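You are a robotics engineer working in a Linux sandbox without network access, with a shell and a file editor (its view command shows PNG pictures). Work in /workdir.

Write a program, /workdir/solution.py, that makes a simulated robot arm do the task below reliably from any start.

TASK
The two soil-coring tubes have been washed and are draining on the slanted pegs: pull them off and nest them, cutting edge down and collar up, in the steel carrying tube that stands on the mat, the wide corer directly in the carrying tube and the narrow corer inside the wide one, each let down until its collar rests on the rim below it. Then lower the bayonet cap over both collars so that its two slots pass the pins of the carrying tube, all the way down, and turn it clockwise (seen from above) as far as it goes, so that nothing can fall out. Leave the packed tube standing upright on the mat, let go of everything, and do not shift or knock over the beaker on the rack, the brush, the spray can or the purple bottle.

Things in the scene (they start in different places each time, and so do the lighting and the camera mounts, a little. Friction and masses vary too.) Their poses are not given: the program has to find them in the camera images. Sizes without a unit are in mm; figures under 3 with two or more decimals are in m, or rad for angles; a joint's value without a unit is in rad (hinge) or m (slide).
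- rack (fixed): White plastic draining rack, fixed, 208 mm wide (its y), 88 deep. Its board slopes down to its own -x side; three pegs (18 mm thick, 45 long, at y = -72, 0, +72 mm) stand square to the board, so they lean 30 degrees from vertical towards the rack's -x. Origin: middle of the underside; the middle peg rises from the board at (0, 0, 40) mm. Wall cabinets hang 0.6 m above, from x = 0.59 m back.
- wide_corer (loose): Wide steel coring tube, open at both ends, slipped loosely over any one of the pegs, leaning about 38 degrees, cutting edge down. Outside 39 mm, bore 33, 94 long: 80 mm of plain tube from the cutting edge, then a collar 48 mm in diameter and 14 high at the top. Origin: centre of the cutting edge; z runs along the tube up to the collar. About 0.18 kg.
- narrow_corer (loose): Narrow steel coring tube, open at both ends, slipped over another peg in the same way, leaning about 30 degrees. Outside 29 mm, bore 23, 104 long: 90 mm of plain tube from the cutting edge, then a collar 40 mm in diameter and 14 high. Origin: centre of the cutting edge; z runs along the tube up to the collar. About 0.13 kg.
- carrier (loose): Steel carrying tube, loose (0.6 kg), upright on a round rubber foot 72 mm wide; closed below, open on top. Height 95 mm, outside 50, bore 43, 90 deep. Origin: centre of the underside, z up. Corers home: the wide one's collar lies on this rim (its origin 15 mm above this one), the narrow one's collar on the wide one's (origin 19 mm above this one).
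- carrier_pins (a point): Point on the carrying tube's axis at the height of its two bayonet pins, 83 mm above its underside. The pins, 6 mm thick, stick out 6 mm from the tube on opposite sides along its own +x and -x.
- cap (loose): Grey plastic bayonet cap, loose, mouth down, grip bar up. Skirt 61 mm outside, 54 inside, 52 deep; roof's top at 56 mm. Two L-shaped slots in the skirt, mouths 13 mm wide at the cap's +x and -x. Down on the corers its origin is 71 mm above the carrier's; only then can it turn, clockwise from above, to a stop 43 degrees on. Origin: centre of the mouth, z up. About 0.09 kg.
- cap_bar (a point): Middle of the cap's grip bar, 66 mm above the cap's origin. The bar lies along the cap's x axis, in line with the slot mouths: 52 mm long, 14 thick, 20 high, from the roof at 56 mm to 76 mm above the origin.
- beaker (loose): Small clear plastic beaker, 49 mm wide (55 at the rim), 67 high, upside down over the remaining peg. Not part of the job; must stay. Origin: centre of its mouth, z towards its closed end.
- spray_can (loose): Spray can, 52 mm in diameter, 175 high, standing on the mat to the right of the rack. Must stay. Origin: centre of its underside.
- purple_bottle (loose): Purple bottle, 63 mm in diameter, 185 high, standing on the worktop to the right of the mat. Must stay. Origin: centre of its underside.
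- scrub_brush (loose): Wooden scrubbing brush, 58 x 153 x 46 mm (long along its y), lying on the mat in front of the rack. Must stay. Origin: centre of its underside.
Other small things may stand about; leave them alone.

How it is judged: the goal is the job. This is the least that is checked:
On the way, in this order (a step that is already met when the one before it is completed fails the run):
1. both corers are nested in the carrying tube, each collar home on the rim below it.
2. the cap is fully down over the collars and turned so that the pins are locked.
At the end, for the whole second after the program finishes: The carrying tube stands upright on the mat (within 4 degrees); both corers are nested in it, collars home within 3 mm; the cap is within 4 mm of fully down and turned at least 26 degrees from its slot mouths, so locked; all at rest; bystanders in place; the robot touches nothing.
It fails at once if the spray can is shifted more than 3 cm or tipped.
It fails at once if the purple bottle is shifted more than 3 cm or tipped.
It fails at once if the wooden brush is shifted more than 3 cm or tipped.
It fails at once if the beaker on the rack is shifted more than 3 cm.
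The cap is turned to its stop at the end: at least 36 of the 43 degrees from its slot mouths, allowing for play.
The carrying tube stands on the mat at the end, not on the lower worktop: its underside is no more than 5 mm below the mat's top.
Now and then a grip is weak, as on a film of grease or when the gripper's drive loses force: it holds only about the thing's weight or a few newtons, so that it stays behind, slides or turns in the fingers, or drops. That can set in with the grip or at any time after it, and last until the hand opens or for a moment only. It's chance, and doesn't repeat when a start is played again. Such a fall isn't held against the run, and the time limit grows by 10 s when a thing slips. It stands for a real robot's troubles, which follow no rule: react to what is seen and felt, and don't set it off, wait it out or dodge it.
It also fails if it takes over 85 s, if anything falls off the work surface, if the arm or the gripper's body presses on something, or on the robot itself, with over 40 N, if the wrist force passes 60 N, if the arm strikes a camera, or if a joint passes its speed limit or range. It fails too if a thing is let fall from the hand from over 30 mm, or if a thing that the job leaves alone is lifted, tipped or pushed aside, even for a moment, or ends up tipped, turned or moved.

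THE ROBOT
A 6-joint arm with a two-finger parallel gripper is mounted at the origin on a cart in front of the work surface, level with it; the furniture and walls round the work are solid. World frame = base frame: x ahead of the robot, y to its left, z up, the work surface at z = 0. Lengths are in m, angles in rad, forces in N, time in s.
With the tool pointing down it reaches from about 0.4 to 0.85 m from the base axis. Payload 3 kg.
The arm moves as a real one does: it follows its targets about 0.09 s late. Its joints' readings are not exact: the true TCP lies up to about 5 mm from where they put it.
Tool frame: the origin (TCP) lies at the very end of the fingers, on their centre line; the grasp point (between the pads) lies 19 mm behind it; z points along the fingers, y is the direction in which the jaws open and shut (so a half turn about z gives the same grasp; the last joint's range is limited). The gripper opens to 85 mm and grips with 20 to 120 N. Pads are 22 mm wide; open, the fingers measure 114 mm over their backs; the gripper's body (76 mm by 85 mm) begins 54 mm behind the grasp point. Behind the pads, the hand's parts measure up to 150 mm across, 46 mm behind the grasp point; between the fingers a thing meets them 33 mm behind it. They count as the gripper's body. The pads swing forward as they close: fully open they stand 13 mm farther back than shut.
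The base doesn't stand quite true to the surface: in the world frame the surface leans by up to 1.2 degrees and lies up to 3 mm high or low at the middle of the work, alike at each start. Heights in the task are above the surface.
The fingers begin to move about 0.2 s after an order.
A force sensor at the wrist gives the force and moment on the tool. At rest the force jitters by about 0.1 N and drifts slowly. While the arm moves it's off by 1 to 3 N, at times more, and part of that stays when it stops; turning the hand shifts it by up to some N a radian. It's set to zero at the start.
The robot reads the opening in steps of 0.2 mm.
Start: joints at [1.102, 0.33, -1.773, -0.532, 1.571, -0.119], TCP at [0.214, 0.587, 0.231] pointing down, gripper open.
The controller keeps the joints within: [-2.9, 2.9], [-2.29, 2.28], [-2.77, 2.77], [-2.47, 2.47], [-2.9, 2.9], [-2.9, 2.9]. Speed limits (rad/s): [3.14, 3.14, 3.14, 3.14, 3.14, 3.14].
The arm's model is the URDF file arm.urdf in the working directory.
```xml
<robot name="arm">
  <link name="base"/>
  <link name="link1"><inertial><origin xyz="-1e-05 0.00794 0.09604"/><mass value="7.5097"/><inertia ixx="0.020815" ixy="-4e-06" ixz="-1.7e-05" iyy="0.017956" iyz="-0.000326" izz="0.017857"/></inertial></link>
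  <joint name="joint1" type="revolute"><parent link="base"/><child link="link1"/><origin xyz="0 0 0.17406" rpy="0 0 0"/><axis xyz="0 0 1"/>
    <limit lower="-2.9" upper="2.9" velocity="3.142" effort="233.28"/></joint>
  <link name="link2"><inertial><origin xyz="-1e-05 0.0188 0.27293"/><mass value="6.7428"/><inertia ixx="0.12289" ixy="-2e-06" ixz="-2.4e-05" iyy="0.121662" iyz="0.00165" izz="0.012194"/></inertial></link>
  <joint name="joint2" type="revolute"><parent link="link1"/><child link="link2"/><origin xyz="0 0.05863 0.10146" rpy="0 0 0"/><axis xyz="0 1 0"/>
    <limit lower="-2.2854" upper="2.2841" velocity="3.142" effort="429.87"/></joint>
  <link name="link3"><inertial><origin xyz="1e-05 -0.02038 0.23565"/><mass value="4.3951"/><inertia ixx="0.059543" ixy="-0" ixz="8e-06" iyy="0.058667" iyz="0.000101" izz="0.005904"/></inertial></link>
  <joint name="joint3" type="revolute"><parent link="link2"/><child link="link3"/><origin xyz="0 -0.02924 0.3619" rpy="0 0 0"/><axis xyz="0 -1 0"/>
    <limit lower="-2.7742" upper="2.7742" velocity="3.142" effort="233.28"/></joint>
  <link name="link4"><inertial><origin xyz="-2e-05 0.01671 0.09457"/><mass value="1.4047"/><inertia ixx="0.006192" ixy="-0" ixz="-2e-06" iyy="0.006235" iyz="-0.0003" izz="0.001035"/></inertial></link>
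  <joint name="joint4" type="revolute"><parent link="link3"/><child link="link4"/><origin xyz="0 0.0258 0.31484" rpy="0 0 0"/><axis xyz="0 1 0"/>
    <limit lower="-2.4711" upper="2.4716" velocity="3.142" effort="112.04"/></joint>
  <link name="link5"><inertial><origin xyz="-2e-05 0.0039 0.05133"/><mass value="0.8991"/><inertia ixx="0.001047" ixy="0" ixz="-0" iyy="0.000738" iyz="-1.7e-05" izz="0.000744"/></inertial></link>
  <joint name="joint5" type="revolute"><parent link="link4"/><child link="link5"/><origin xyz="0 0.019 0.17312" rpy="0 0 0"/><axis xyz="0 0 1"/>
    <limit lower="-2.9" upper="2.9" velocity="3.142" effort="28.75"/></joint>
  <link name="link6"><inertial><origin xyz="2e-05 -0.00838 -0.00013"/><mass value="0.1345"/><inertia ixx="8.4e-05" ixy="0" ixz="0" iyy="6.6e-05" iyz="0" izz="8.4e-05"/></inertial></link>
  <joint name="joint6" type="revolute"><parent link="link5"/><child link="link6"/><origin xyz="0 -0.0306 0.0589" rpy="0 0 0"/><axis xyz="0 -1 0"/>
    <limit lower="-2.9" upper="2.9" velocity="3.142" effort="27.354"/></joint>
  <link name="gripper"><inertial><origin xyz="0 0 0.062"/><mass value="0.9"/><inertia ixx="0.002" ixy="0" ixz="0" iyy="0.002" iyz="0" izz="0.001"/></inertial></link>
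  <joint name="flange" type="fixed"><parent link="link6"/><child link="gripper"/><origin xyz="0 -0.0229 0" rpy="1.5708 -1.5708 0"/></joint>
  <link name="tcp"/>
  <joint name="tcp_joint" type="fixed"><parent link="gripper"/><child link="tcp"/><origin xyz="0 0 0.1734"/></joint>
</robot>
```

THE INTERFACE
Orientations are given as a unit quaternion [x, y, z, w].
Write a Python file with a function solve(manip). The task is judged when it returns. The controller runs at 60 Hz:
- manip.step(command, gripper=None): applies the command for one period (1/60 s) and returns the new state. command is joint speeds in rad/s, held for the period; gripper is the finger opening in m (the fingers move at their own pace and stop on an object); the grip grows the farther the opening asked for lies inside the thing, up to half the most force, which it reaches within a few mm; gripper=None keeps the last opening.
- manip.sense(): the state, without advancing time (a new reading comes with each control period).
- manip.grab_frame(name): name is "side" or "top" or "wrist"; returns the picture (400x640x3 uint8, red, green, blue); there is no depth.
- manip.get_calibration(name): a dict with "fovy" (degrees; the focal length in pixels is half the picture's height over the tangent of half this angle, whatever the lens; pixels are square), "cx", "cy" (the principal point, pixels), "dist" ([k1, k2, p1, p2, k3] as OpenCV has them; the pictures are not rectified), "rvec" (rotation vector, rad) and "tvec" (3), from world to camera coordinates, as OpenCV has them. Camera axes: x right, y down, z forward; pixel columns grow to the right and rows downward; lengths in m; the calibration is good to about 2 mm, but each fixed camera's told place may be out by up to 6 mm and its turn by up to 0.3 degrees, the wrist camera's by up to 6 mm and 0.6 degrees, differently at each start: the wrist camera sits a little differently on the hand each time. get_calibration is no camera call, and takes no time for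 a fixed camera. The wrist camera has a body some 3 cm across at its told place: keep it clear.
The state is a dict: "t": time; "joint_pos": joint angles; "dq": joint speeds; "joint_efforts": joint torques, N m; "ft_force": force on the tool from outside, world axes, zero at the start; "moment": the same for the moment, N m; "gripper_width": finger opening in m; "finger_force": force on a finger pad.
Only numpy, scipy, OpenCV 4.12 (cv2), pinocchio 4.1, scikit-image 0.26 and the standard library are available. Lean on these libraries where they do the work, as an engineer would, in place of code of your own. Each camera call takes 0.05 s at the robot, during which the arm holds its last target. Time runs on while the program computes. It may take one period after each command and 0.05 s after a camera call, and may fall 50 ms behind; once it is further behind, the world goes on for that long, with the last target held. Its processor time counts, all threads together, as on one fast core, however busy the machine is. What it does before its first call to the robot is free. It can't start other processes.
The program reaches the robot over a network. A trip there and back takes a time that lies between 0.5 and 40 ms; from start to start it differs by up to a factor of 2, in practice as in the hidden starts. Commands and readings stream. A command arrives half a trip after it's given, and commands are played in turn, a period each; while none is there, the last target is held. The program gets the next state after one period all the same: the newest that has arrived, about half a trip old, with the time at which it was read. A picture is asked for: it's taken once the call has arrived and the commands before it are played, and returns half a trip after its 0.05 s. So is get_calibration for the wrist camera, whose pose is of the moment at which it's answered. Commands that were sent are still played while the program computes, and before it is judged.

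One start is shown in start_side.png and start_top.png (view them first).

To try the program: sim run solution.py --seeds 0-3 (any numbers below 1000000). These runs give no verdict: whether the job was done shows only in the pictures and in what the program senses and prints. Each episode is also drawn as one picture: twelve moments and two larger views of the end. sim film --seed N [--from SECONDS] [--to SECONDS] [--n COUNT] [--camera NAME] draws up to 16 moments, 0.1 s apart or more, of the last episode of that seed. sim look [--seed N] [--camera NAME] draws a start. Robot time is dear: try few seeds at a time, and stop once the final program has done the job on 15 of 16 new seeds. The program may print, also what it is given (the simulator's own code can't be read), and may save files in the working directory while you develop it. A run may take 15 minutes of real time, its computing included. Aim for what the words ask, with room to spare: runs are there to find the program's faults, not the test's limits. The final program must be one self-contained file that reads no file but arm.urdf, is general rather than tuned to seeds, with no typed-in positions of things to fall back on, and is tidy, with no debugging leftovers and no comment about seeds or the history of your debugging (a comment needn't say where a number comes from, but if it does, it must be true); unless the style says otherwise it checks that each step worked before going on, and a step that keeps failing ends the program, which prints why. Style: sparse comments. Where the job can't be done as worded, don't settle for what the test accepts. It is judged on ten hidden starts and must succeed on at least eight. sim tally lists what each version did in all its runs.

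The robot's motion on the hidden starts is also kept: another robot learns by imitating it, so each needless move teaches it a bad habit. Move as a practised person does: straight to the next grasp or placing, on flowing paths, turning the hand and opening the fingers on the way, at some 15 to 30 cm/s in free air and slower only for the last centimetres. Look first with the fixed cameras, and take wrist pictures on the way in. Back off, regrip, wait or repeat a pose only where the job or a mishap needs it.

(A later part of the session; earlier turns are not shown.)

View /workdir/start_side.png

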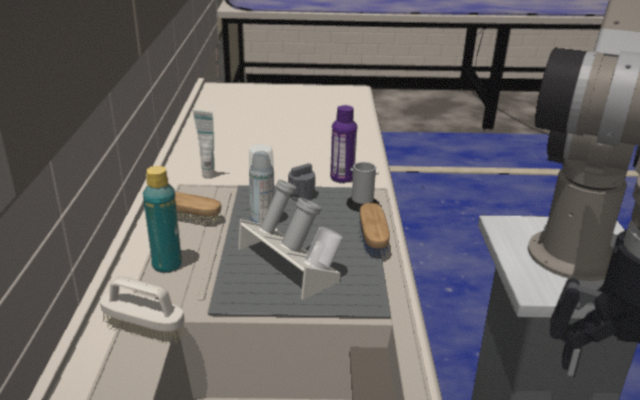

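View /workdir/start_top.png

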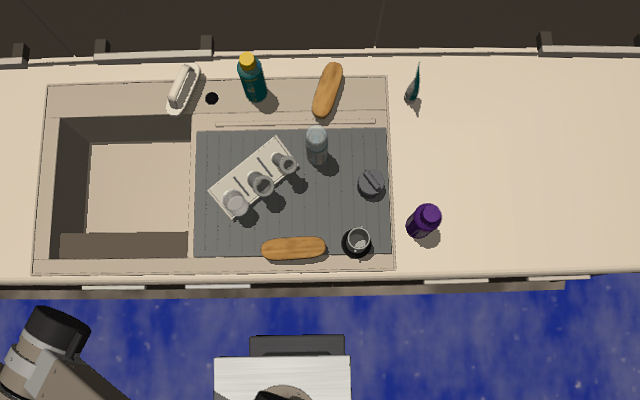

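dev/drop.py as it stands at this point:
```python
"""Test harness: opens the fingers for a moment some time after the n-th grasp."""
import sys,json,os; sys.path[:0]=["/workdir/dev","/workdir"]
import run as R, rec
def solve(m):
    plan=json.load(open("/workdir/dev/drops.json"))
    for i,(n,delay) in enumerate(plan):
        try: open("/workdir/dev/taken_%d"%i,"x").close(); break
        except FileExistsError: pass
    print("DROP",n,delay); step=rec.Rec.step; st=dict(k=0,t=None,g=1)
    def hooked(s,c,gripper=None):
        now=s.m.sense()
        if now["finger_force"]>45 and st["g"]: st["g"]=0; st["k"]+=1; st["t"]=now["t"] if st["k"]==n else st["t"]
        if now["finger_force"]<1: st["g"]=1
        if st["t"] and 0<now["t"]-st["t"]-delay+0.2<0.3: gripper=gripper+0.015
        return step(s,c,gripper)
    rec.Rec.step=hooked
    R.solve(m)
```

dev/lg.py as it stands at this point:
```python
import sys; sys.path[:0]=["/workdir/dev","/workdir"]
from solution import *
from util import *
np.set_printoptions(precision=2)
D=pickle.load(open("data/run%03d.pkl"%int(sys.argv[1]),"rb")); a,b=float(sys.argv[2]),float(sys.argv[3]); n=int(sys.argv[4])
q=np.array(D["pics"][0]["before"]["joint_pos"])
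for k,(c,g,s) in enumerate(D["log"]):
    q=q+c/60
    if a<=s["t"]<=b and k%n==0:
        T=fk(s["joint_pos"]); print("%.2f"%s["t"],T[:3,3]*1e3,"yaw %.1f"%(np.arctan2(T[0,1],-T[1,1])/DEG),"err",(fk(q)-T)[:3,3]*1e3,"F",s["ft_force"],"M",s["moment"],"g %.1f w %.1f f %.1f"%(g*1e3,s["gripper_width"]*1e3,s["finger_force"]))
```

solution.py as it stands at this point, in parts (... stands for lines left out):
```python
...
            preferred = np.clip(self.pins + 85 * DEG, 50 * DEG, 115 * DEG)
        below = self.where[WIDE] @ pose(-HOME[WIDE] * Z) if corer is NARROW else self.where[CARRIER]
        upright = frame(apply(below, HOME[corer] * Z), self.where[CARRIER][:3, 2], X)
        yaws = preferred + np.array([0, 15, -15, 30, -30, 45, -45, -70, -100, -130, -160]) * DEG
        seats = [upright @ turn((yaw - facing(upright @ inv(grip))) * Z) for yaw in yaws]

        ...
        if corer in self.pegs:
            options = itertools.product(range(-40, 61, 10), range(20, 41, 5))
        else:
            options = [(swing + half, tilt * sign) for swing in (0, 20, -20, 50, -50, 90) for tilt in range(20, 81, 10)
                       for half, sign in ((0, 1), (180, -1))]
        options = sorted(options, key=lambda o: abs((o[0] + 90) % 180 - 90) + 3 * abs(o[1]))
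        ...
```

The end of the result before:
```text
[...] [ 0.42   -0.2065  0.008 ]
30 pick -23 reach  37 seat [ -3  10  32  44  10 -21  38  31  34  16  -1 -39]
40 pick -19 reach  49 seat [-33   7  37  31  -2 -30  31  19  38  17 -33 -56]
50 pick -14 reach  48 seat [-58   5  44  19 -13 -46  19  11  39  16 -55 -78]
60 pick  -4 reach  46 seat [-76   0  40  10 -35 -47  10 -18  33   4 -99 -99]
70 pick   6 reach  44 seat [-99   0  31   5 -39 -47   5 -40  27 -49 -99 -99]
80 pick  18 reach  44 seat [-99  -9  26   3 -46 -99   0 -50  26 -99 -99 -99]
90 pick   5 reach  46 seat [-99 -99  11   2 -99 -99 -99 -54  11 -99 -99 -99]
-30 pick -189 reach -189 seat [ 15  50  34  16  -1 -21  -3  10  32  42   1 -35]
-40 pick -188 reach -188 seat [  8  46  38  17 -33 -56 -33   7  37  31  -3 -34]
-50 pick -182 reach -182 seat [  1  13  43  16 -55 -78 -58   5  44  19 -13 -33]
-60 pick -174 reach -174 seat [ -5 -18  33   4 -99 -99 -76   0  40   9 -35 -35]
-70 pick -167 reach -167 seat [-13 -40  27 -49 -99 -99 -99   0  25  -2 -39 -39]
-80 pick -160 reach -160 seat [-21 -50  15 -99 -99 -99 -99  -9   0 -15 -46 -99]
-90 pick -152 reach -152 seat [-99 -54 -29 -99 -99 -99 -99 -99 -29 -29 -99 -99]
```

```bash
cd /workdir && python - <<'E'
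s=open("solution.py").read()
def rep(a,b):
    global s
    assert s.count(a)==1,(s.count(a),a)
    s=s.replace(a,b)
rep("np.array([0, 15, -15, 30, -30, 45, -45, -70, -100, -130, -160]) * DEG","np.r_[0, 15, -15, 30, -30, 45, -45, -60:-301:-20] * DEG")
rep("for swing in (0, 20, -20, 50, -50, 90) for tilt in range(20, 81, 10)","for swing in (0, 15, -15, 30, -30, 60, -60, 90) for tilt in range(20, 86, 5)")
open("solution.py","w").write(s)
E
python dev/fc.py | grep -E "grip|tilts|room"; echo '[[1,1.5],[2,1.2],[1,0.65],[2,1.7]]' > dev/drops.json; rm -f dev/taken_*; sim run dev/drop.py --seeds 9,12,13,14
```

```text
grip 59.99999999999999 -86.71818604791358 -0.0023002609246492974
   tiltsign -0.8660254037844386 seat facing 85.00524472353466 -0.0073002609246492975 0.9103119300000002
grip 54.99999999999999 -87.74312612098066 0.001690721894761743
   tiltsign -0.8191520442889917 seat facing 100.00642176193139 0.007065336883214313 0.8668764739999997
grip 54.99999999999999 -86.92571836415466 -0.00192647363486724
   tiltsign -0.8191520442889917 seat facing 100.00642176193139 0.007065336883214313 0.8527533529999998
grip 54.99999999999999 -87.2461620606363 -0.0007459365752900821
   tiltsign -0.8191520442889917 seat facing 100.00642176193139 0.007065336883214313 0.8044071479999992
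grip 80.0 95.78275119343434 -0.008098326023258256
there is no room to grasp the narrow corer
seed 9: ran (30.73 s, 0.48 s of it while the program computed)
  peaks (forces smoothed over 0.04 s; joint_speed as a share of its limit): {'wrist_N': 14.33, 'joint_speed': 0.59}
  printed:
    DROP 1 1.5
    grip 19.999999999999993 51.82867597191522 0.012594987076809314
    rack 0.8076923076923077 [-8.719 -5.599 -0.033]
    corer 0.8070175438596491 [ 2.298 -0.12  -1.092] 29.985169156469166
    wide corer: the grip went weak as it was lifted
    grip 19.999999999999993 51.843642005674965 0.012326867450539476
    rack 0.7829787234042553 [-0.159  0.231  0.581]
    corer 0.799554565701559 [ 2.742  0.816 -1.514] 29.598330592922036
    held 0.8535353535353535 [-0.063  0.053 -0.044 -0.063 -0.053  0.   ]
    carrier 0.9203980099502488 [-0.146  1.339  0.729] [ 0.014 -0.006  1.   ]
    pins 72.0 16.5 21.402397
    contact [-0.048 -0.092 -0.304] [-0.632  0.211  5.65  -0.259  0.017 -0.027]
    grip 19.999999999999993 51.82867597191522 0.02445412174139408
    rack 0.7727272727272727 [-1.201 -0.524  0.774]
    corer 0.8135135135135135 [ 3.1    1.053 -1.377] 29.950923255817404
    held 0.8611111111111112 [-0.278  0.056 -0.177 -0.108 -0.007 -0.   ]
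    carrier 0.9440559440559441 [0.288 0.27  0.713] [ 0.01  -0.017  1.   ]
    wide 0.7035573122529645 [ -0.612   2.478 108.957]
    pins 16.5 14.999999999999998 14.191893
    contact [-0.244 -0.311 -0.926] [-0.668  0.343  5.088 -0.304  0.148 -0.048]
    cap 0.8418803418803419 [-1.331  2.752 -0.951] 21.861263971733276
    cap grip 0.014 0.02485070311289189
    cap 0.7669902912621359 [-0.221 -0.692 -1.267] 21.88149115858927
    held 0.7421052631578947 [-0.02  -0.061  0.714  0.046  0.323  0.667]
    carrier 0.9830508474576272 [ 0.29  -1.634 -1.505] [ 0.013 -0.004  1.   ]
    pins 16.0 16.5 13.460204
    contact [ 0.743 -0.008  0.443] [-0.655  0.19   4.724  0.065  0.233  0.002]
    lock True 45.055640408842834 0.01761601583615214 [0.007 0.007 0.006 0.005 0.005 0.005 0.007 0.005 0.002 0.009 0.019 0.034 0.049 0.051 0.05  0.047]
    final 0.7888888888888889 [ 0.418 -0.512 72.302] 46.221799834645985
    done: the corers are nested and the cap is locked
    saved run 23
seed 12: ran (17.74 s, 1.5 s of it while the program computed)
  peaks (forces smoothed over 0.04 s; joint_speed as a share of its limit): {'wrist_N': 29.73, 'joint_speed': 0.59}
  printed:
    DROP 2 1.2
    grip 19.999999999999993 38.17889839032709 0.01391380161205653
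    rack 0.7754237288135594 [-2.887 -6.796 -0.247]
    corer 0.829004329004329 [ 1.653  0.516 -1.176] 29.591422121853828
    wide corer: the grip went weak as it was lifted
    grip 19.999999999999993 37.867950119077534 0.01389153378637973
    rack 0.832579185520362 [-0.23   0.052 -0.224]
    corer 0.8275109170305677 [ 0.711 -0.246 -1.248] 30.506252586811563
    wide corer: it slipped from the fingers
      peg -1 0.2222222222222222
       [-0.01  0.32  0.44  0.49  0.52  0.55  0.57  0.68  0.74]
      share 0.6705202312138728
    found [[-0.367 -0.929  0.052]
     [ 0.44  -0.179  0.033]]
    grip 85.0 67.64996917024474 -9.094654230989985e-05
    corer 0.5459770114942529 [ 3.348 -0.26  -2.165] 86.72451082139038
    wide corer: the fingers met something on the way in
    stopped: the hand met something on its way
    saved run 21
seed 13: ran (16.95 s, 2.36 s of it while the program computed)
  peaks (forces smoothed over 0.04 s; joint_speed as a share of its limit): {'wrist_N': 13.63, 'joint_speed': 0.58}
  printed:
    DROP 1 0.65
    grip 19.999999999999993 40.265205016301934 0.012140113116965917
    rack 0.7682403433476395 [-5.208 -5.731 -0.608]
    corer 0.8565217391304348 [ 2.059 -0.247 -1.585] 29.857604559391106
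    wide corer: it slipped from the fingers
      peg -1 0.22549019607843138
       [0.08 0.12 0.21 0.53 0.54 0.56 0.58 0.65 0.67]
      share 0.44360902255639095
    found [[ 0.01  -0.999  0.052]
     [ 0.363 -0.111  0.032]]
    grip 45.0 -87.71181405527557 -0.005645849085223985
    corer 0.3219895287958115 [-7.644  7.782  0.854] 86.27805243704096
    wide corer: it is not where it was expected
      peg -1 0.21357285429141717
       [0.1  0.24 0.53 0.56 0.59 0.65 0.67]
      share 0.5492957746478874
    found [[ 0.017 -0.998  0.056]
     [ 0.363 -0.106  0.031]]
    grip 45.000000000000014 -83.48383480679807 -0.008851795064772256
    stopped: there is no room to grasp the wide corer
    saved run 20
seed 14: ran (27.87 s, 1.48 s of it while the program computed)
  peaks (forces smoothed over 0.04 s; joint_speed as a share of its limit): {'wrist_N': 14.98, 'joint_speed': 0.59}
  printed:
    DROP 2 1.7
    grip 19.999999999999993 54.22978497043356 0.01572667330620683
    rack 0.8009259259259259 [ -1.036 -10.165  -0.76 ]
    corer 0.8070953436807096 [ 0.859  0.52  -1.237] 29.884506969903963
    held 0.8166383701188455 [-0.018  0.135 -0.799  0.062  0.064 -0.   ]
    carrier 0.900497512437811 [-1.056  1.097  2.657] [ 0.016 -0.001  1.   ]
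    pins 16.0 11.5 24.862646
    contact [ 0.017 -0.329 -0.802] [-1.062  0.676  5.341 -0.218  0.074 -0.043]
    grip 19.999999999999993 90.234999789253 0.01367672298501459
    rack 0.7960526315789473 [ 1.246  0.27  -0.105]
    corer 0.7866666666666666 [ 3.833  1.67  -0.462] 29.78726768748269
    narrow corer: it slipped from the fingers
    carrier 0.8282208588957055 [0.161 0.153 0.312] [ 0.016 -0.012  1.   ]
    pins 11.5 11.0 16.44154
    bore 0.17
      peg -1 0.14393939393939395
       [0.15 0.16 0.29 0.46 0.53 0.55 0.6  0.64 0.65 0.79]
      share 0.7352941176470589
    found [[ 0.705  0.704  0.085]
     [ 0.521 -0.084  0.027]]
    grip 70.0 -136.31255086859056 0.011583946504083863
    corer 0.8012422360248447 [ 4.638 -1.964 -3.853] 84.53778926809566
    held 0.8768472906403941 [ 3.589 -0.539 -1.065 -2.179 -3.507 -0.02 ]
    carrier 0.0 [-5. -5.  0.] [ 0.016 -0.012  1.   ]
    carrier 0.0 [-30. -30.  -4.] [ 0.016 -0.012  1.   ]
    stopped: the carrying tube is not standing where it stood
    saved run 22
seed 9 drawn, picture: /workdir/pics/film_68_9.png
seed 12 drawn, picture: /workdir/pics/film_68_12.png
seed 13 drawn, picture: /workdir/pics/film_68_13.png
seed 14 drawn, picture: /workdir/pics/film_68_14.png
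4 run
```

View /workdir/pics/film_68_12.png

View /workdir/pics/film_68_13.png

View /workdir/pics/film_68_14.png

```bash
cd /workdir && cat dev/lg.py; python dev/lg.py 23 4.2 7.2 4; python dev/lg.py 21 4.2 8.5 4
```

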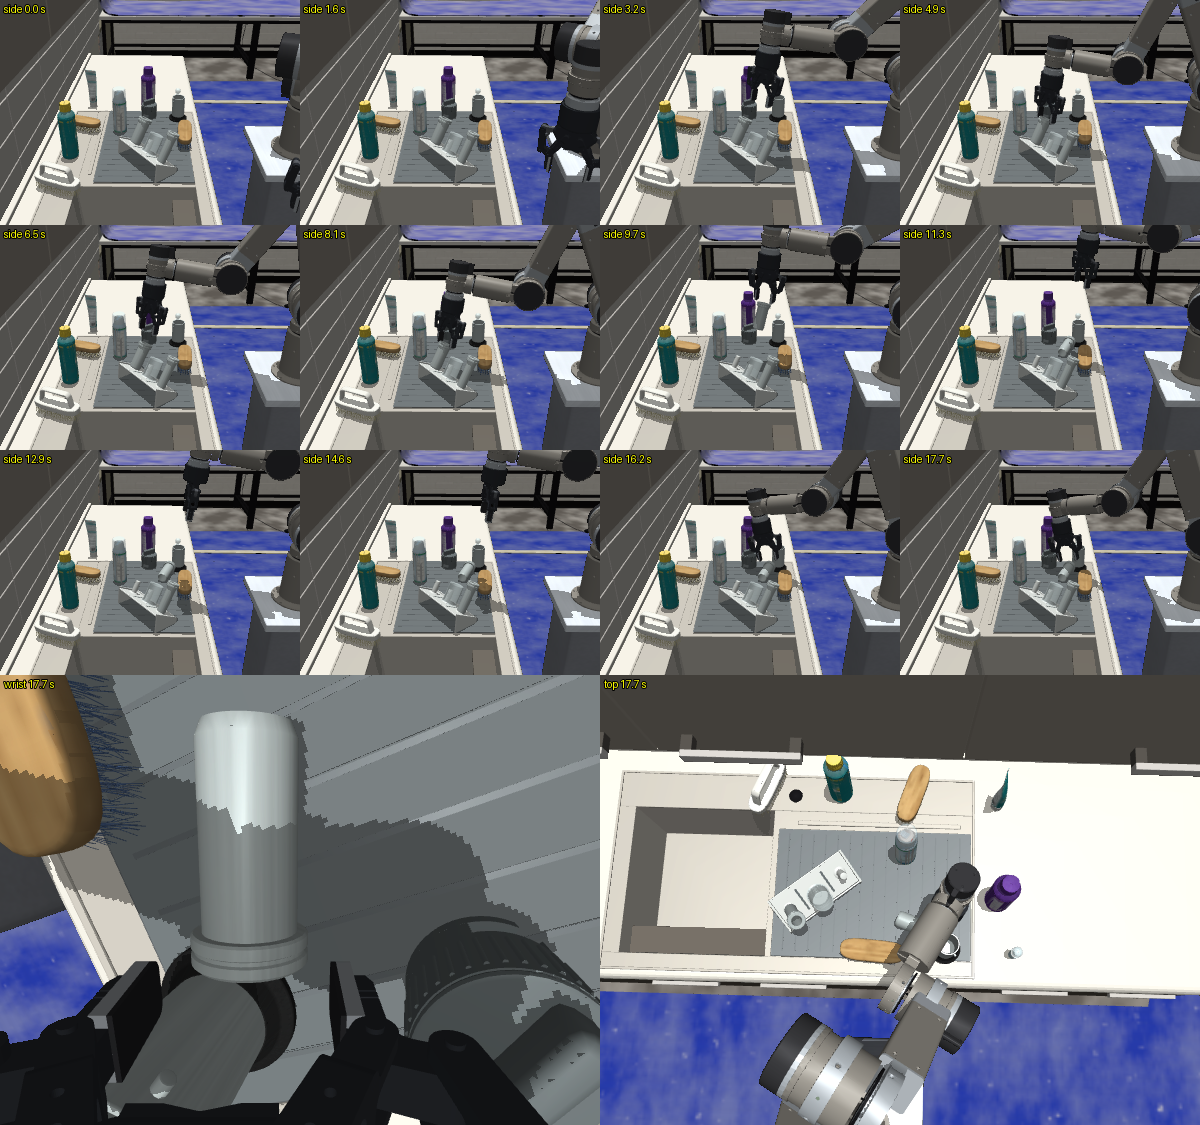

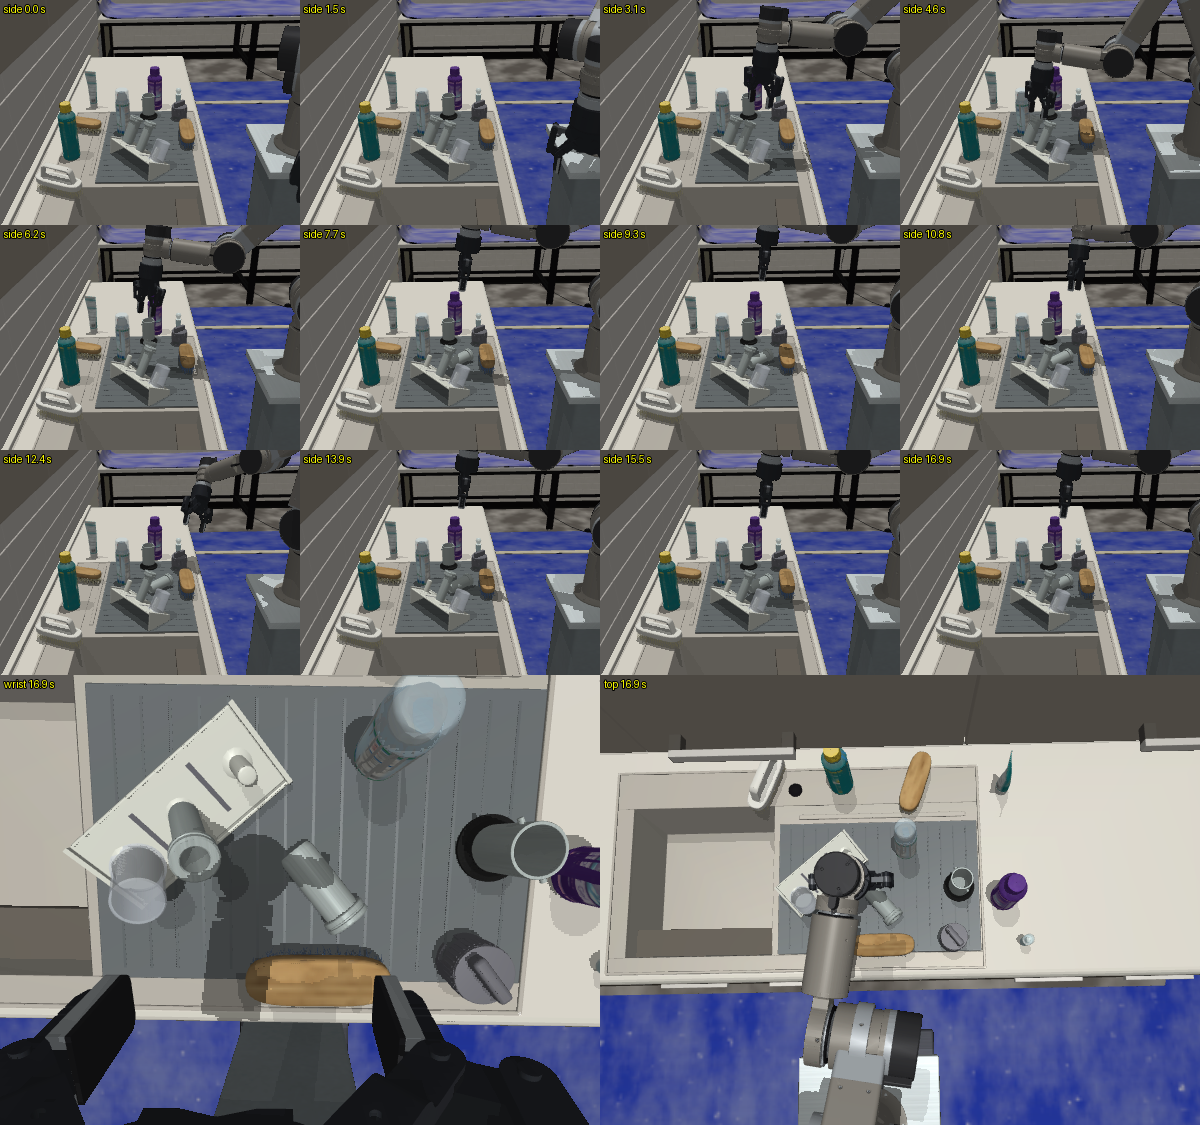

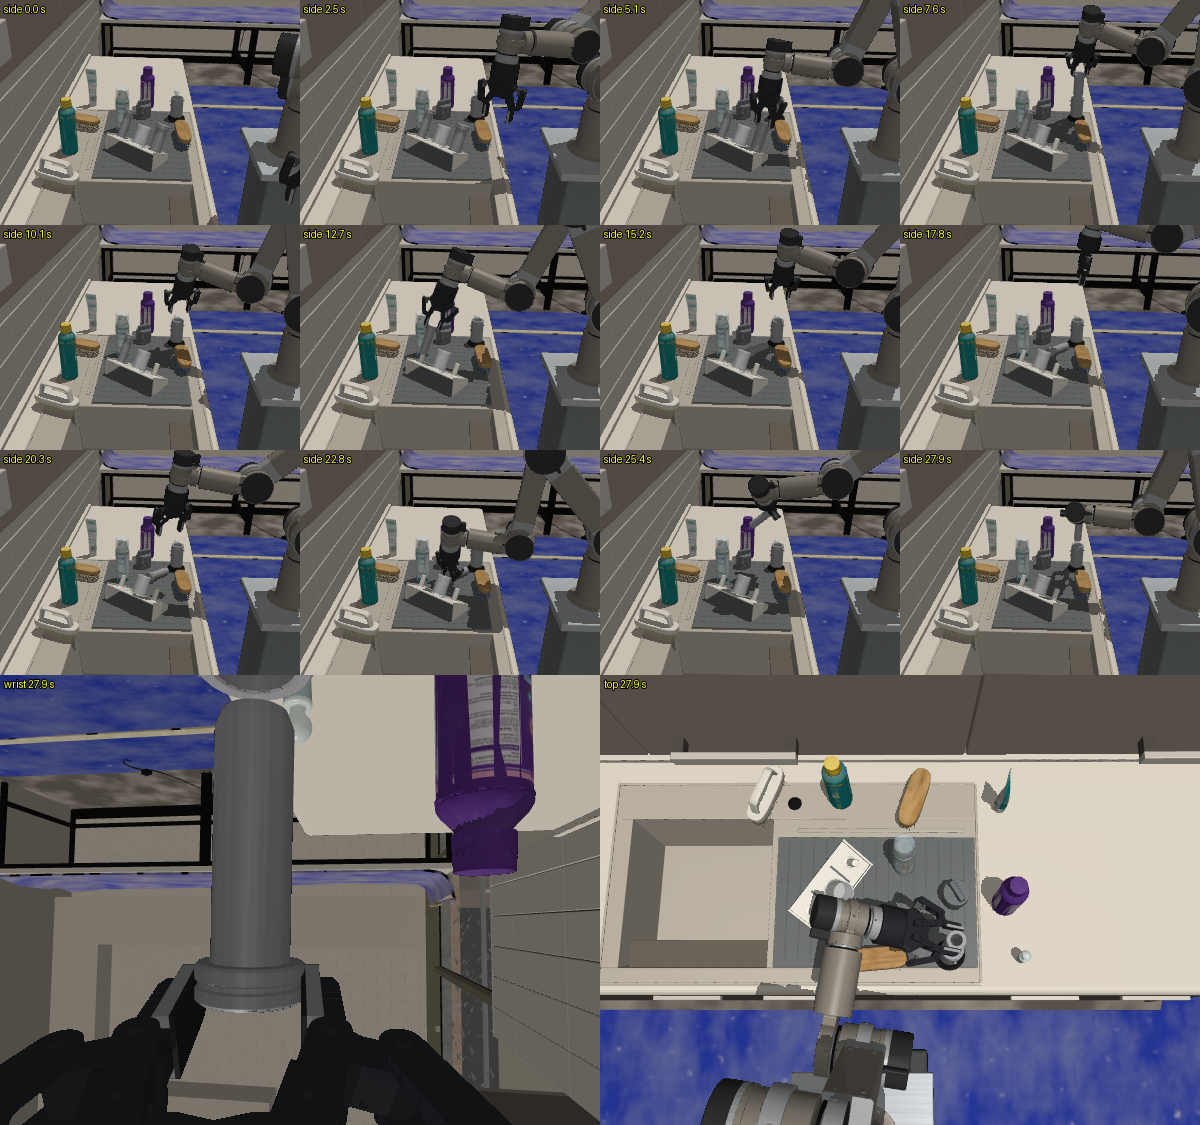

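```text
import sys; sys.path[:0]=["/workdir/dev","/workdir"]
from solution import *
from util import *
np.set_printoptions(precision=2)
D=pickle.load(open("data/run%03d.pkl"%int(sys.argv[1]),"rb")); a,b=float(sys.argv[2]),float(sys.argv[3]); n=int(sys.argv[4])
q=np.array(D["pics"][0]["before"]["joint_pos"])
for k,(c,g,s) in enumerate(D["log"]):
    q=q+c/60
    if a<=s["t"]<=b and k%n==0:
        T=fk(s["joint_pos"]); print("%.2f"%s["t"],T[:3,3]*1e3,"yaw %.1f"%(np.arctan2(T[0,1],-T[1,1])/DEG),"err",(fk(q)-T)[:3,3]*1e3,"F",s["ft_force"],"M",s["moment"],"g %.1f w %.1f f %.1f"%(g*1e3,s["gripper_width"]*1e3,s["finger_force"]))
4.25 [536.06  23.55 127.74] yaw 51.8 err [-1.45  3.82 -2.82] F [-0.12 -0.44 -0.07] M [-0.1   0.08  0.  ] g 62.0 w 61.9 f 0.0
4.32 [535.98  23.56 126.86] yaw 51.7 err [-1.29  4.09 -2.07] F [-0.17 -0.23  0.05] M [-0.1   0.07  0.01] g 62.0 w 61.9 f 0.0
4.38 [535.85  24.13 126.29] yaw 51.7 err [-0.97  1.73 -1.58] F [-0.13  0.07 -0.01] M [-0.1   0.07  0.01] g 62.0 w 61.9 f 0.0
4.45 [535.74  24.37 125.91] yaw 51.7 err [-1.16  2.27 -1.55] F [-0.15  0.07 -0.06] M [-0.07  0.07  0.01] g 62.0 w 61.9 f 0.0
4.52 [535.51  24.44 125.5 ] yaw 51.7 err [-0.48  2.23 -0.87] F [-0.3  -0.49 -0.03] M [-0.12  0.08 -0.  ] g 62.0 w 61.9 f 0.0
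4.58 [535.44  25.07 125.3 ] yaw 51.8 err [-0.21  0.48 -1.55] F [-0.18  0.17  0.06] M [-0.07  0.08  0.01] g 62.0 w 61.9 f 0.0
4.65 [535.56  25.09 124.98] yaw 51.8 err [-0.09  1.03 -4.3 ] F [-0.1  -0.37  0.36] M [-0.09  0.07  0.01] g 62.0 w 61.9 f 0.0
4.72 [536.01  25.08 123.58] yaw 51.8 err [-0.48  1.97 -7.05] F [ 0.46 -1.18  0.38] M [-0.13  0.07  0.  ] g 62.0 w 61.9 f 0.0
4.78 [536.19  25.89 120.32] yaw 51.9 err [-0.14  0.97 -6.32] F [-0.   -0.41  0.02] M [-0.07  0.07 -0.  ] g 62.0 w 61.9 f 0.0
4.85 [536.05  26.49 116.64] yaw 52.0 err [ 0.44  0.54 -3.89] F [-0.2  -0.2  -0.55] M [-0.1   0.07  0.01] g 62.0 w 61.9 f 0.0
4.92 [536.44  26.79 114.24] yaw 51.9 err [ 0.05  0.24 -1.48] F [ 0.    0.17 -0.12] M [-0.09  0.08  0.01] g 36.0 w 61.9 f 0.0
4.98 [536.67  26.92 113.3 ] yaw 51.9 err [-0.17  0.11 -0.55] F [-0.09 -0.49 -0.14] M [-0.09  0.06  0.  ] g 36.0 w 61.9 f 0.0
5.05 [536.75  26.98 113.12] yaw 51.9 err [-0.25  0.05 -0.37] F [-0.27 -0.28 -0.12] M [-0.1   0.07  0.01] g 36.0 w 61.9 f 0.0
5.12 [536.79  27.   113.16] yaw 51.9 err [-0.3   0.03 -0.4 ] F [-0.31 -0.1  -0.15] M [-0.08  0.07  0.01] g 36.0 w 58.5 f 0.0
5.18 [536.8   27.01 113.16] yaw 51.9 err [-0.3   0.02 -0.41] F [-0.24 -0.29 -0.08] M [-0.1   0.07 -0.  ] g 36.0 w 48.9 f 0.0
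5.25 [537.24  26.9  113.71] yaw 51.9 err [-0.82  0.03 -0.72] F [-4.97 -1.48 13.15] M [0.16 0.92 0.22] g 36.0 w 44.9 f 59.3
5.32 [537.23  26.9  113.7 ] yaw 51.9 err [-1.46 -0.78  1.24] F [-5.53 -1.64 13.2 ] M [0.13 0.95 0.22] g 36.0 w 44.9 f 59.3
5.38 [537.22  26.9  113.67] yaw 51.9 err [-2.72 -2.42  5.15] F [ 0.61 -0.91  3.44] M [-0.12 -0.14 -0.05] g 36.0 w 44.9 f 61.9
5.45 [536.31  27.04 114.84] yaw 51.9 err [-3.74 -5.01  9.82] F [ 0.79  0.33 -2.34] M [-0.11  0.03 -0.  ] g 36.0 w 45.2 f 52.1
5.52 [534.18  27.12 118.44] yaw 51.9 err [-1.93 -5.49  7.3 ] F [-0.66  1.46 -0.65] M [-0.02  0.07  0.02] g 36.0 w 47.2 f 6.0
5.58 [533.11  25.68 123.17] yaw 52.1 err [ 0.31 -2.58 -0.44] F [-0.02 -0.64  1.08] M [-0.11  0.04 -0.01] g 36.0 w 46.5 f 1.9
5.65 [533.12  25.28 124.09] yaw 52.0 err [ 1.96 -0.06 -5.66] F [-0.46 -0.36 -0.22] M [-0.12  0.05  0.01] g 36.0 w 44.9 f 4.0
5.72 [533.05  25.27 122.22] yaw 52.0 err [ 3.18  1.42 -6.79] F [-2.75 -3.79 15.2 ] M [0.04 0.48 0.15] g 36.0 w 44.7 f 19.6
5.78 [533.44  25.21 118.33] yaw 52.0 err [ 3.06  1.82 -3.58] F [ 0.08 -0.89 -0.27] M [-0.11  0.05  0.01] g 62.0 w 47.0 f 1.6
5.85 [533.7   25.17 115.38] yaw 51.8 err [ 2.79  1.86 -0.62] F [-0.09  0.05 -0.68] M [-0.11  0.03  0.  ] g 62.0 w 47.0 f 3.0
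5.92 [533.79  25.16 114.12] yaw 51.7 err [2.71 1.87 0.63] F [-0.24 -0.39  0.12] M [-0.12  0.03  0.  ] g 62.0 w 47.0 f 5.1
5.98 [534.29  25.08 113.97] yaw 51.7 err [2.2  1.95 0.78] F [-0.22 -0.12 -0.3 ] M [-0.09  0.11  0.01] g 62.0 w 46.8 f 5.6
6.05 [535.09  25.48 114.36] yaw 51.7 err [1.39 1.54 0.49] F [ 0.11 -0.03 -0.09] M [-0.09  0.06  0.  ] g 62.0 w 52.7 f 0.0
6.12 [535.61  25.91 114.66] yaw 51.8 err [0.64 0.77 2.45] F [-0.26 -0.34 -0.3 ] M [-0.09  0.07  0.  ] g 62.0 w 61.4 f 0.0
6.18 [536.05  26.11 115.01] yaw 51.8 err [-0.34 -0.2   7.37] F [-0.37 -0.11 -0.38] M [-0.09  0.07  0.01] g 62.0 w 61.9 f 0.0
6.25 [536.28  26.07 117.25] yaw 51.8 err [-1.43 -1.37 13.42] F [ 0.17 -0.14 -0.94] M [-0.1   0.05  0.01] g 62.0 w 61.9 f 0.0
6.32 [535.39  26.22 122.58] yaw 51.8 err [-1.71 -3.16 19.38] F [ 0.04  0.23 -0.86] M [-0.1   0.07  0.  ] g 62.0 w 61.9 f 0.0
6.38 [534.53  26.35 131.45] yaw 51.8 err [-2.33 -5.38 24.73] F [-0.34 -0.39 -1.94] M [-0.1   0.07  0.01] g 62.0 w 61.9 f 0.0
6.45 [533.4   26.07 143.28] yaw 51.9 err [-2.57 -7.04 26.11] F [-0.45 -0.16 -0.83] M [-0.08  0.07  0.  ] g 62.0 w 61.9 f 0.0
6.52 [532.24  24.6  156.82] yaw 52.0 err [-2.48 -7.07 22.77] F [ 1.6   0.77 -0.23] M [-0.08  0.06  0.01] g 62.0 w 61.9 f 0.0
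6.58 [531.2   22.98 169.19] yaw 52.0 err [-2.21 -6.52 17.72] F [-0.38  0.16 -0.17] M [-0.09  0.06  0.  ] g 77.0 w 61.9 f 0.0
6.65 [530.27  21.6  178.88] yaw 52.0 err [-1.72 -5.77 12.17] F [-0.55  0.68  0.33] M [-0.09  0.08  0.  ] g 77.0 w 61.9 f 0.0
6.72 [529.58  20.63 185.5 ] yaw 52.0 err [-1.02 -4.78  5.19] F [-0.2  -0.56  0.38] M [-0.09  0.07  0.  ] g 77.0 w 61.9 f 0.0
6.78 [529.14  19.83 188.89] yaw 52.0 err [-0.15 -3.37 -2.49] F [-0.24 -0.38  0.62] M [-0.09  0.07  0.01] g 77.0 w 63.3 f 0.0
6.85 [529.1   19.17 189.03] yaw 52.0 err [ 0.63 -1.67 -9.92] F [-0.38 -0.5   0.23] M [-0.11  0.08  0.01] g 62.0 w 72.4 f 0.0
6.92 [531.12  18.72 187.63] yaw 52.0 err [ -0.63  -0.16 -15.96] F [-0.03 -0.17  0.5 ] M [-0.08  0.07  0.01] g 62.0 w 76.9 f 0.0
6.98 [533.33  18.33 182.84] yaw 52.0 err [ -2.36   0.91 -15.92] F [-0.44 -0.04  0.78] M [-0.09  0.05  0.  ] g 62.0 w 77.1 f 0.0
7.13 [533.73  18.26 172.07] yaw 52.0 err [-3.37  1.76 -9.82] F [-0.05 -0.22 -0.44] M [-0.09  0.08  0.  ] g 62.0 w 68.9 f 0.0
7.20 [533.05  18.39 168.85] yaw 51.8 err [ -2.14   3.83 -13.33] F [ 0.26 -0.62  0.07] M [-0.09  0.07  0.01] g 62.0 w 62.3 f 0.0
4.21 [540.42  11.97 129.38] yaw 37.8 err [-2.03  4.45 -4.23] F [-0.18  0.72 -0.28] M [-0.09  0.1   0.  ] g 62.0 w 61.9 f 0.0
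4.28 [540.14  12.25 127.79] yaw 37.7 err [-1.42  2.54 -2.91] F [-0.32  0.35 -0.19] M [-0.09  0.09 -0.01] g 62.0 w 61.9 f 0.0
4.34 [539.98  13.06 126.83] yaw 37.8 err [-1.07  1.34 -2.15] F [-0.14  1.15 -0.41] M [-0.06  0.09  0.01] g 62.0 w 61.9 f 0.0
4.41 [539.93  13.08 126.23] yaw 37.8 err [-1.54  2.43 -2.11] F [-0.03  0.4  -0.06] M [-0.07  0.09  0.01] g 62.0 w 61.9 f 0.0
4.47 [539.78  13.42 125.76] yaw 37.8 err [-0.72  0.94 -1.22] F [-0.14  0.39  0.32] M [-0.09  0.08  0.  ] g 62.0 w 61.9 f 0.0
4.54 [539.47  13.84 125.28] yaw 37.8 err [ 0.02  0.65 -2.14] F [-0.38  0.14 -0.06] M [-0.11  0.07  0.01] g 62.0 w 61.9 f 0.0
4.61 [539.63  13.82 124.69] yaw 37.8 err [ 0.27  1.19 -5.17] F [-0.45  0.34  0.32] M [-0.09  0.07  0.01] g 62.0 w 61.9 f 0.0
4.67 [540.1   14.13 122.71] yaw 37.9 err [ 0.01  0.98 -7.  ] F [-0.25  0.5   0.22] M [-0.09  0.09 -0.  ] g 62.0 w 61.9 f 0.0
4.74 [540.69  14.72 119.44] yaw 38.0 err [-0.62  0.52 -6.43] F [-0.41  0.34  0.02] M [-0.08  0.09 -0.01] g 62.0 w 61.9 f 0.0
4.81 [540.78  15.06 116.05] yaw 37.9 err [ 0.13  0.37 -3.4 ] F [-0.37  0.24 -0.4 ] M [-0.07  0.07  0.01] g 36.0 w 61.9 f 0.0
4.88 [540.66  15.35 113.61] yaw 37.8 err [ 0.24  0.08 -0.95] F [-0.13  0.27 -0.1 ] M [-0.09  0.07  0.01] g 36.0 w 61.9 f 0.0
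4.94 [540.82  15.46 112.91] yaw 37.9 err [ 0.09 -0.03 -0.25] F [-0.21  0.58 -0.  ] M [-0.08  0.07  0.  ] g 36.0 w 61.9 f 0.0
5.01 [540.88  15.5  112.8 ] yaw 37.9 err [ 0.03 -0.07 -0.15] F [-0.26  0.43  0.08] M [-0.07  0.08  0.  ] g 36.0 w 61.9 f 0.0
5.08 [540.91  15.52 112.84] yaw 37.9 err [-0.   -0.09 -0.19] F [-0.11  0.21  0.02] M [-0.08  0.08  0.  ] g 36.0 w 56.2 f 0.0
5.14 [540.97  15.46 112.93] yaw 37.9 err [-0.07 -0.03 -0.27] F [-4.52 -3.83 12.73] M [-0.49  0.38 -0.01] g 36.0 w 46.5 f 22.0
5.21 [541.34  15.35 113.4 ] yaw 37.9 err [-0.66 -0.09 -0.2 ] F [-5.6  -1.99 12.65] M [-0.09  0.86  0.16] g 36.0 w 44.9 f 59.5
5.28 [541.34  15.34 113.4 ] yaw 37.9 err [-1.68 -0.89  2.22] F [-5.52 -2.01 12.73] M [-0.06  0.87  0.16] g 36.0 w 44.9 f 59.5
5.34 [541.31  15.37 113.55] yaw 37.9 err [-3.49 -2.36  6.45] F [ 0.69  0.99 -3.41] M [-0.04  0.04  0.01] g 36.0 w 44.9 f 61.4
5.41 [540.04  15.57 115.5 ] yaw 37.9 err [-4.87 -4.65 10.81] F [ 0.41  0.93 -2.69] M [-0.09  0.02 -0.01] g 36.0 w 45.9 f 33.4
5.47 [537.58  15.78 119.83] yaw 38.0 err [-1.82 -4.39  5.28] F [-0.58  0.56 -2.52] M [-0.05 -0.01  0.  ] g 36.0 w 44.4 f 63.7
5.54 [536.49  15.11 123.53] yaw 38.1 err [ 1.01 -2.35 -1.97] F [-0.69  0.34 -0.98] M [-0.15  0.19  0.  ] g 36.0 w 44.4 f 61.2
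5.61 [536.51  14.96 123.78] yaw 38.1 err [ 3.06 -0.58 -6.42] F [ 0.08 -0.26  0.08] M [-0.18  0.1  -0.01] g 36.0 w 44.4 f 61.3
5.67 [535.96  15.07 120.07] yaw 38.1 err [ 4.8   0.24 -5.12] F [ 0.99  0.51 -1.7 ] M [ 0.04 -0.27 -0.04] g 36.0 w 44.4 f 61.5
5.74 [536.78  14.95 116.44] yaw 38.1 err [ 4.13  0.48 -1.78] F [ 1.75  1.72 -0.74] M [ 0.23 -0.46 -0.02] g 62.0 w 44.4 f 61.7
5.81 [538.68  14.61 115.48] yaw 37.9 err [ 2.23  0.82 -0.83] F [-3.53 -0.16 13.06] M [0.29 0.43 0.15] g 62.0 w 44.4 f 63.0
5.88 [539.6   14.46 115.55] yaw 37.9 err [ 1.31  0.97 -0.89] F [-5.98 -0.94 16.97] M [0.37 0.88 0.25] g 62.0 w 44.4 f 63.4
5.94 [539.78  14.43 115.57] yaw 37.9 err [ 1.12  1.   -0.91] F [-6.5  -0.67 17.31] M [0.42 0.98 0.27] g 62.0 w 44.4 f 63.5
6.01 [539.58  14.45 115.02] yaw 37.9 err [ 1.32  0.97 -0.27] F [-0.2   0.17  0.02] M [-0.09  0.09  0.  ] g 62.0 w 52.7 f 0.0
6.08 [539.47  14.47 114.69] yaw 37.8 err [1.13 0.69 2.32] F [ 0.03  0.3  -0.09] M [-0.09  0.09 -0.01] g 62.0 w 61.4 f 0.0
6.14 [539.63  14.44 114.81] yaw 37.8 err [0.29 0.12 7.48] F [-0.37  0.21  0.17] M [-0.08  0.09 -0.  ] g 62.0 w 61.9 f 0.0
6.21 [539.82  14.41 116.76] yaw 37.8 err [-0.96 -0.8  13.82] F [-0.3   0.66 -0.54] M [-0.09  0.07 -0.01] g 62.0 w 61.9 f 0.0
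6.28 [538.92  14.56 122.07] yaw 37.8 err [-1.52 -2.24 19.82] F [-0.89  0.45 -0.84] M [-0.09  0.09 -0.  ] g 62.0 w 61.9 f 0.0
6.34 [537.92  14.73 130.97] yaw 37.8 err [-2.35 -4.04 25.16] F [ 0.14  0.43 -0.85] M [-0.1   0.08  0.  ] g 62.0 w 61.9 f 0.0
6.41 [536.53  14.17 142.8 ] yaw 37.8 err [-2.67 -5.   26.55] F [ 0.21 -0.06 -1.45] M [-0.09  0.08 -0.  ] g 62.0 w 61.9 f 0.0
6.47 [535.05  12.84 156.35] yaw 37.8 err [-2.51 -4.85 23.21] F [ 1.25  0.71 -0.06] M [-0.08  0.07 -0.  ] g 62.0 w 61.9 f 0.0
6.54 [533.7   11.49 168.73] yaw 37.8 err [-2.1  -4.34 18.18] F [-0.95  0.4   0.08] M [-0.09  0.08 -0.  ] g 62.0 w 61.9 f 0.0
6.61 [532.53  10.37 178.42] yaw 37.8 err [-1.5  -3.71 12.62] F [0.2  0.82 0.37] M [-0.09  0.09 -0.01] g 62.0 w 61.9 f 0.0
6.67 [531.66   9.59 185.05] yaw 37.8 err [-0.61 -2.92  5.64] F [-0.39  0.06  0.83] M [-0.08  0.08  0.01] g 62.0 w 61.9 f 0.0
6.74 [531.2    9.01 188.49] yaw 37.9 err [ 0.38 -1.86 -2.11] F [-0.11  0.48  1.44] M [-0.08  0.1   0.  ] g 62.0 w 61.9 f 0.0
6.81 [531.19   8.64 188.65] yaw 37.9 err [ 1.32 -0.67 -9.56] F [-0.52  0.05  1.7 ] M [-0.1   0.11  0.  ] g 62.0 w 61.9 f 0.0
6.88 [533.11   8.28 186.92] yaw 37.9 err [  0.33   0.52 -15.28] F [-0.36  0.68  0.7 ] M [-0.08  0.08  0.01] g 62.0 w 61.9 f 0.0
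6.94 [535.9    7.77 182.55] yaw 37.9 err [ -1.86   1.57 -15.67] F [0.45 0.73 0.7 ] M [-0.09  0.06 -0.01] g 62.0 w 61.9 f 0.0
7.09 [536.62   7.64 171.88] yaw 37.9 err [-3.37  2.77 -9.79] F [0.51 0.39 0.31] M [-0.07  0.09 -0.  ] g 62.0 w 61.9 f 0.0
7.16 [535.87   7.78 168.59] yaw 37.9 err [ -2.31   3.93 -13.42] F [-0.83  0.13  0.62] M [-0.07  0.06  0.01] g 62.0 w 61.9 f 0.0
7.22 [535.29   8.35 163.06] yaw 37.8 err [ -0.29   2.73 -16.34] F [-1.07  0.13  0.68] M [-0.08  0.1   0.  ] g 62.0 w 61.9 f 0.0
7.29 [536.05   9.51 155.92] yaw 37.8 err [  0.12   1.36 -17.77] F [-1.01  0.12  0.46] M [-0.07  0.1   0.02] g 62.0 w 61.9 f 0.0
7.36 [537.13   9.46 147.63] yaw 37.8 err [  0.05   4.76 -15.71] F [-0.44 -0.07  0.83] M [-0.08  0.09  0.  ] g 62.0 w 61.9 f 0.0
7.42 [538.12   9.28 139.74] yaw 37.6 err [ -0.48   7.48 -11.14] F [ 0.51 -0.49  0.74] M [-0.09  0.1   0.01] g 62.0 w 61.9 f 0.0
7.49 [538.87  10.4  134.13] yaw 37.6 err [-1.01  4.17 -7.47] F [ 0.19  0.14 -0.06] M [-0.1   0.08  0.01] g 62.0 w 61.9 f 0.0
7.56 [539.12  12.01 130.58] yaw 37.7 err [-1.02  1.89 -5.01] F [ 0.22  0.16 -0.49] M [-0.08  0.1   0.01] g 62.0 w 61.9 f 0.0
7.62 [539.18  12.   128.35] yaw 37.7 err [-0.9   3.25 -3.31] F [-0.18  0.35  0.54] M [-0.09  0.09 -0.  ] g 62.0 w 61.9 f 0.0
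7.69 [539.19  12.7  127.  ] yaw 37.7 err [-1.36  1.38 -2.77] F [-0.05  0.08  0.05] M [-0.08  0.09 -0.01] g 62.0 w 61.9 f 0.0
7.76 [539.1   13.12 126.14] yaw 37.8 err [-0.43  0.94 -2.46] F [-0.12  0.22  0.3 ] M [-0.1   0.09  0.01] g 62.0 w 61.9 f 0.0
7.83 [539.01  13.14 125.27] yaw 37.7 err [ 0.14  1.51 -4.87] F [-0.16  0.4   0.41] M [-0.09  0.1   0.  ] g 62.0 w 61.9 f 0.0
7.89 [539.4   13.57 123.47] yaw 37.8 err [ 0.2   1.11 -7.14] F [0.03 0.06 0.42] M [-0.07  0.09  0.01] g 62.0 w 61.9 f 0.0
7.96 [539.96  14.21 120.16] yaw 37.8 err [-0.15  0.61 -6.65] F [-0.53  0.44  0.34] M [-0.08  0.09  0.  ] g 62.0 w 61.9 f 0.0
8.03 [540.37  14.51 116.71] yaw 37.8 err [ 0.17  0.53 -4.15] F [-0.05  0.02 -0.45] M [-0.09  0.1   0.  ] g 62.0 w 61.9 f 0.0
8.09 [540.63  14.8  114.18] yaw 37.8 err [-0.09  0.24 -1.63] F [-0.49  0.39 -0.43] M [-0.09  0.09  0.  ] g 36.0 w 61.9 f 0.0
8.16 [540.77  14.95 113.18] yaw 37.8 err [-0.24  0.09 -0.62] F [-0.36  0.4  -0.24] M [-0.09  0.09  0.  ] g 36.0 w 61.9 f 0.0
8.22 [540.83  15.02 112.98] yaw 37.8 err [-0.3   0.02 -0.42] F [-0.17  0.42 -0.13] M [-0.09  0.09  0.  ] g 36.0 w 61.9 f 0.0
8.29 [540.88  15.04 113.01] yaw 37.8 err [-0.34  0.   -0.46] F [-0.09  0.29 -0.04] M [-0.09  0.08  0.  ] g 36.0 w 58.5 f 0.0
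8.36 [540.89  15.04 113.03] yaw 37.8 err [-0.35 -0.   -0.47] F [-0.23  0.22  0.02] M [-0.09  0.1   0.01] g 36.0 w 48.9 f 0.0
8.43 [541.29  14.85 113.56] yaw 37.8 err [-0.85  0.11 -0.76] F [-4.16 -0.34 11.9 ] M [0.09 0.64 0.14] g 36.0 w 44.9 f 59.7
8.49 [541.28  14.84 113.55] yaw 37.8 err [-1.66 -0.51  1.19] F [-4.53 -0.63 11.61] M [0.1  0.68 0.14] g 36.0 w 44.9 f 59.7
```

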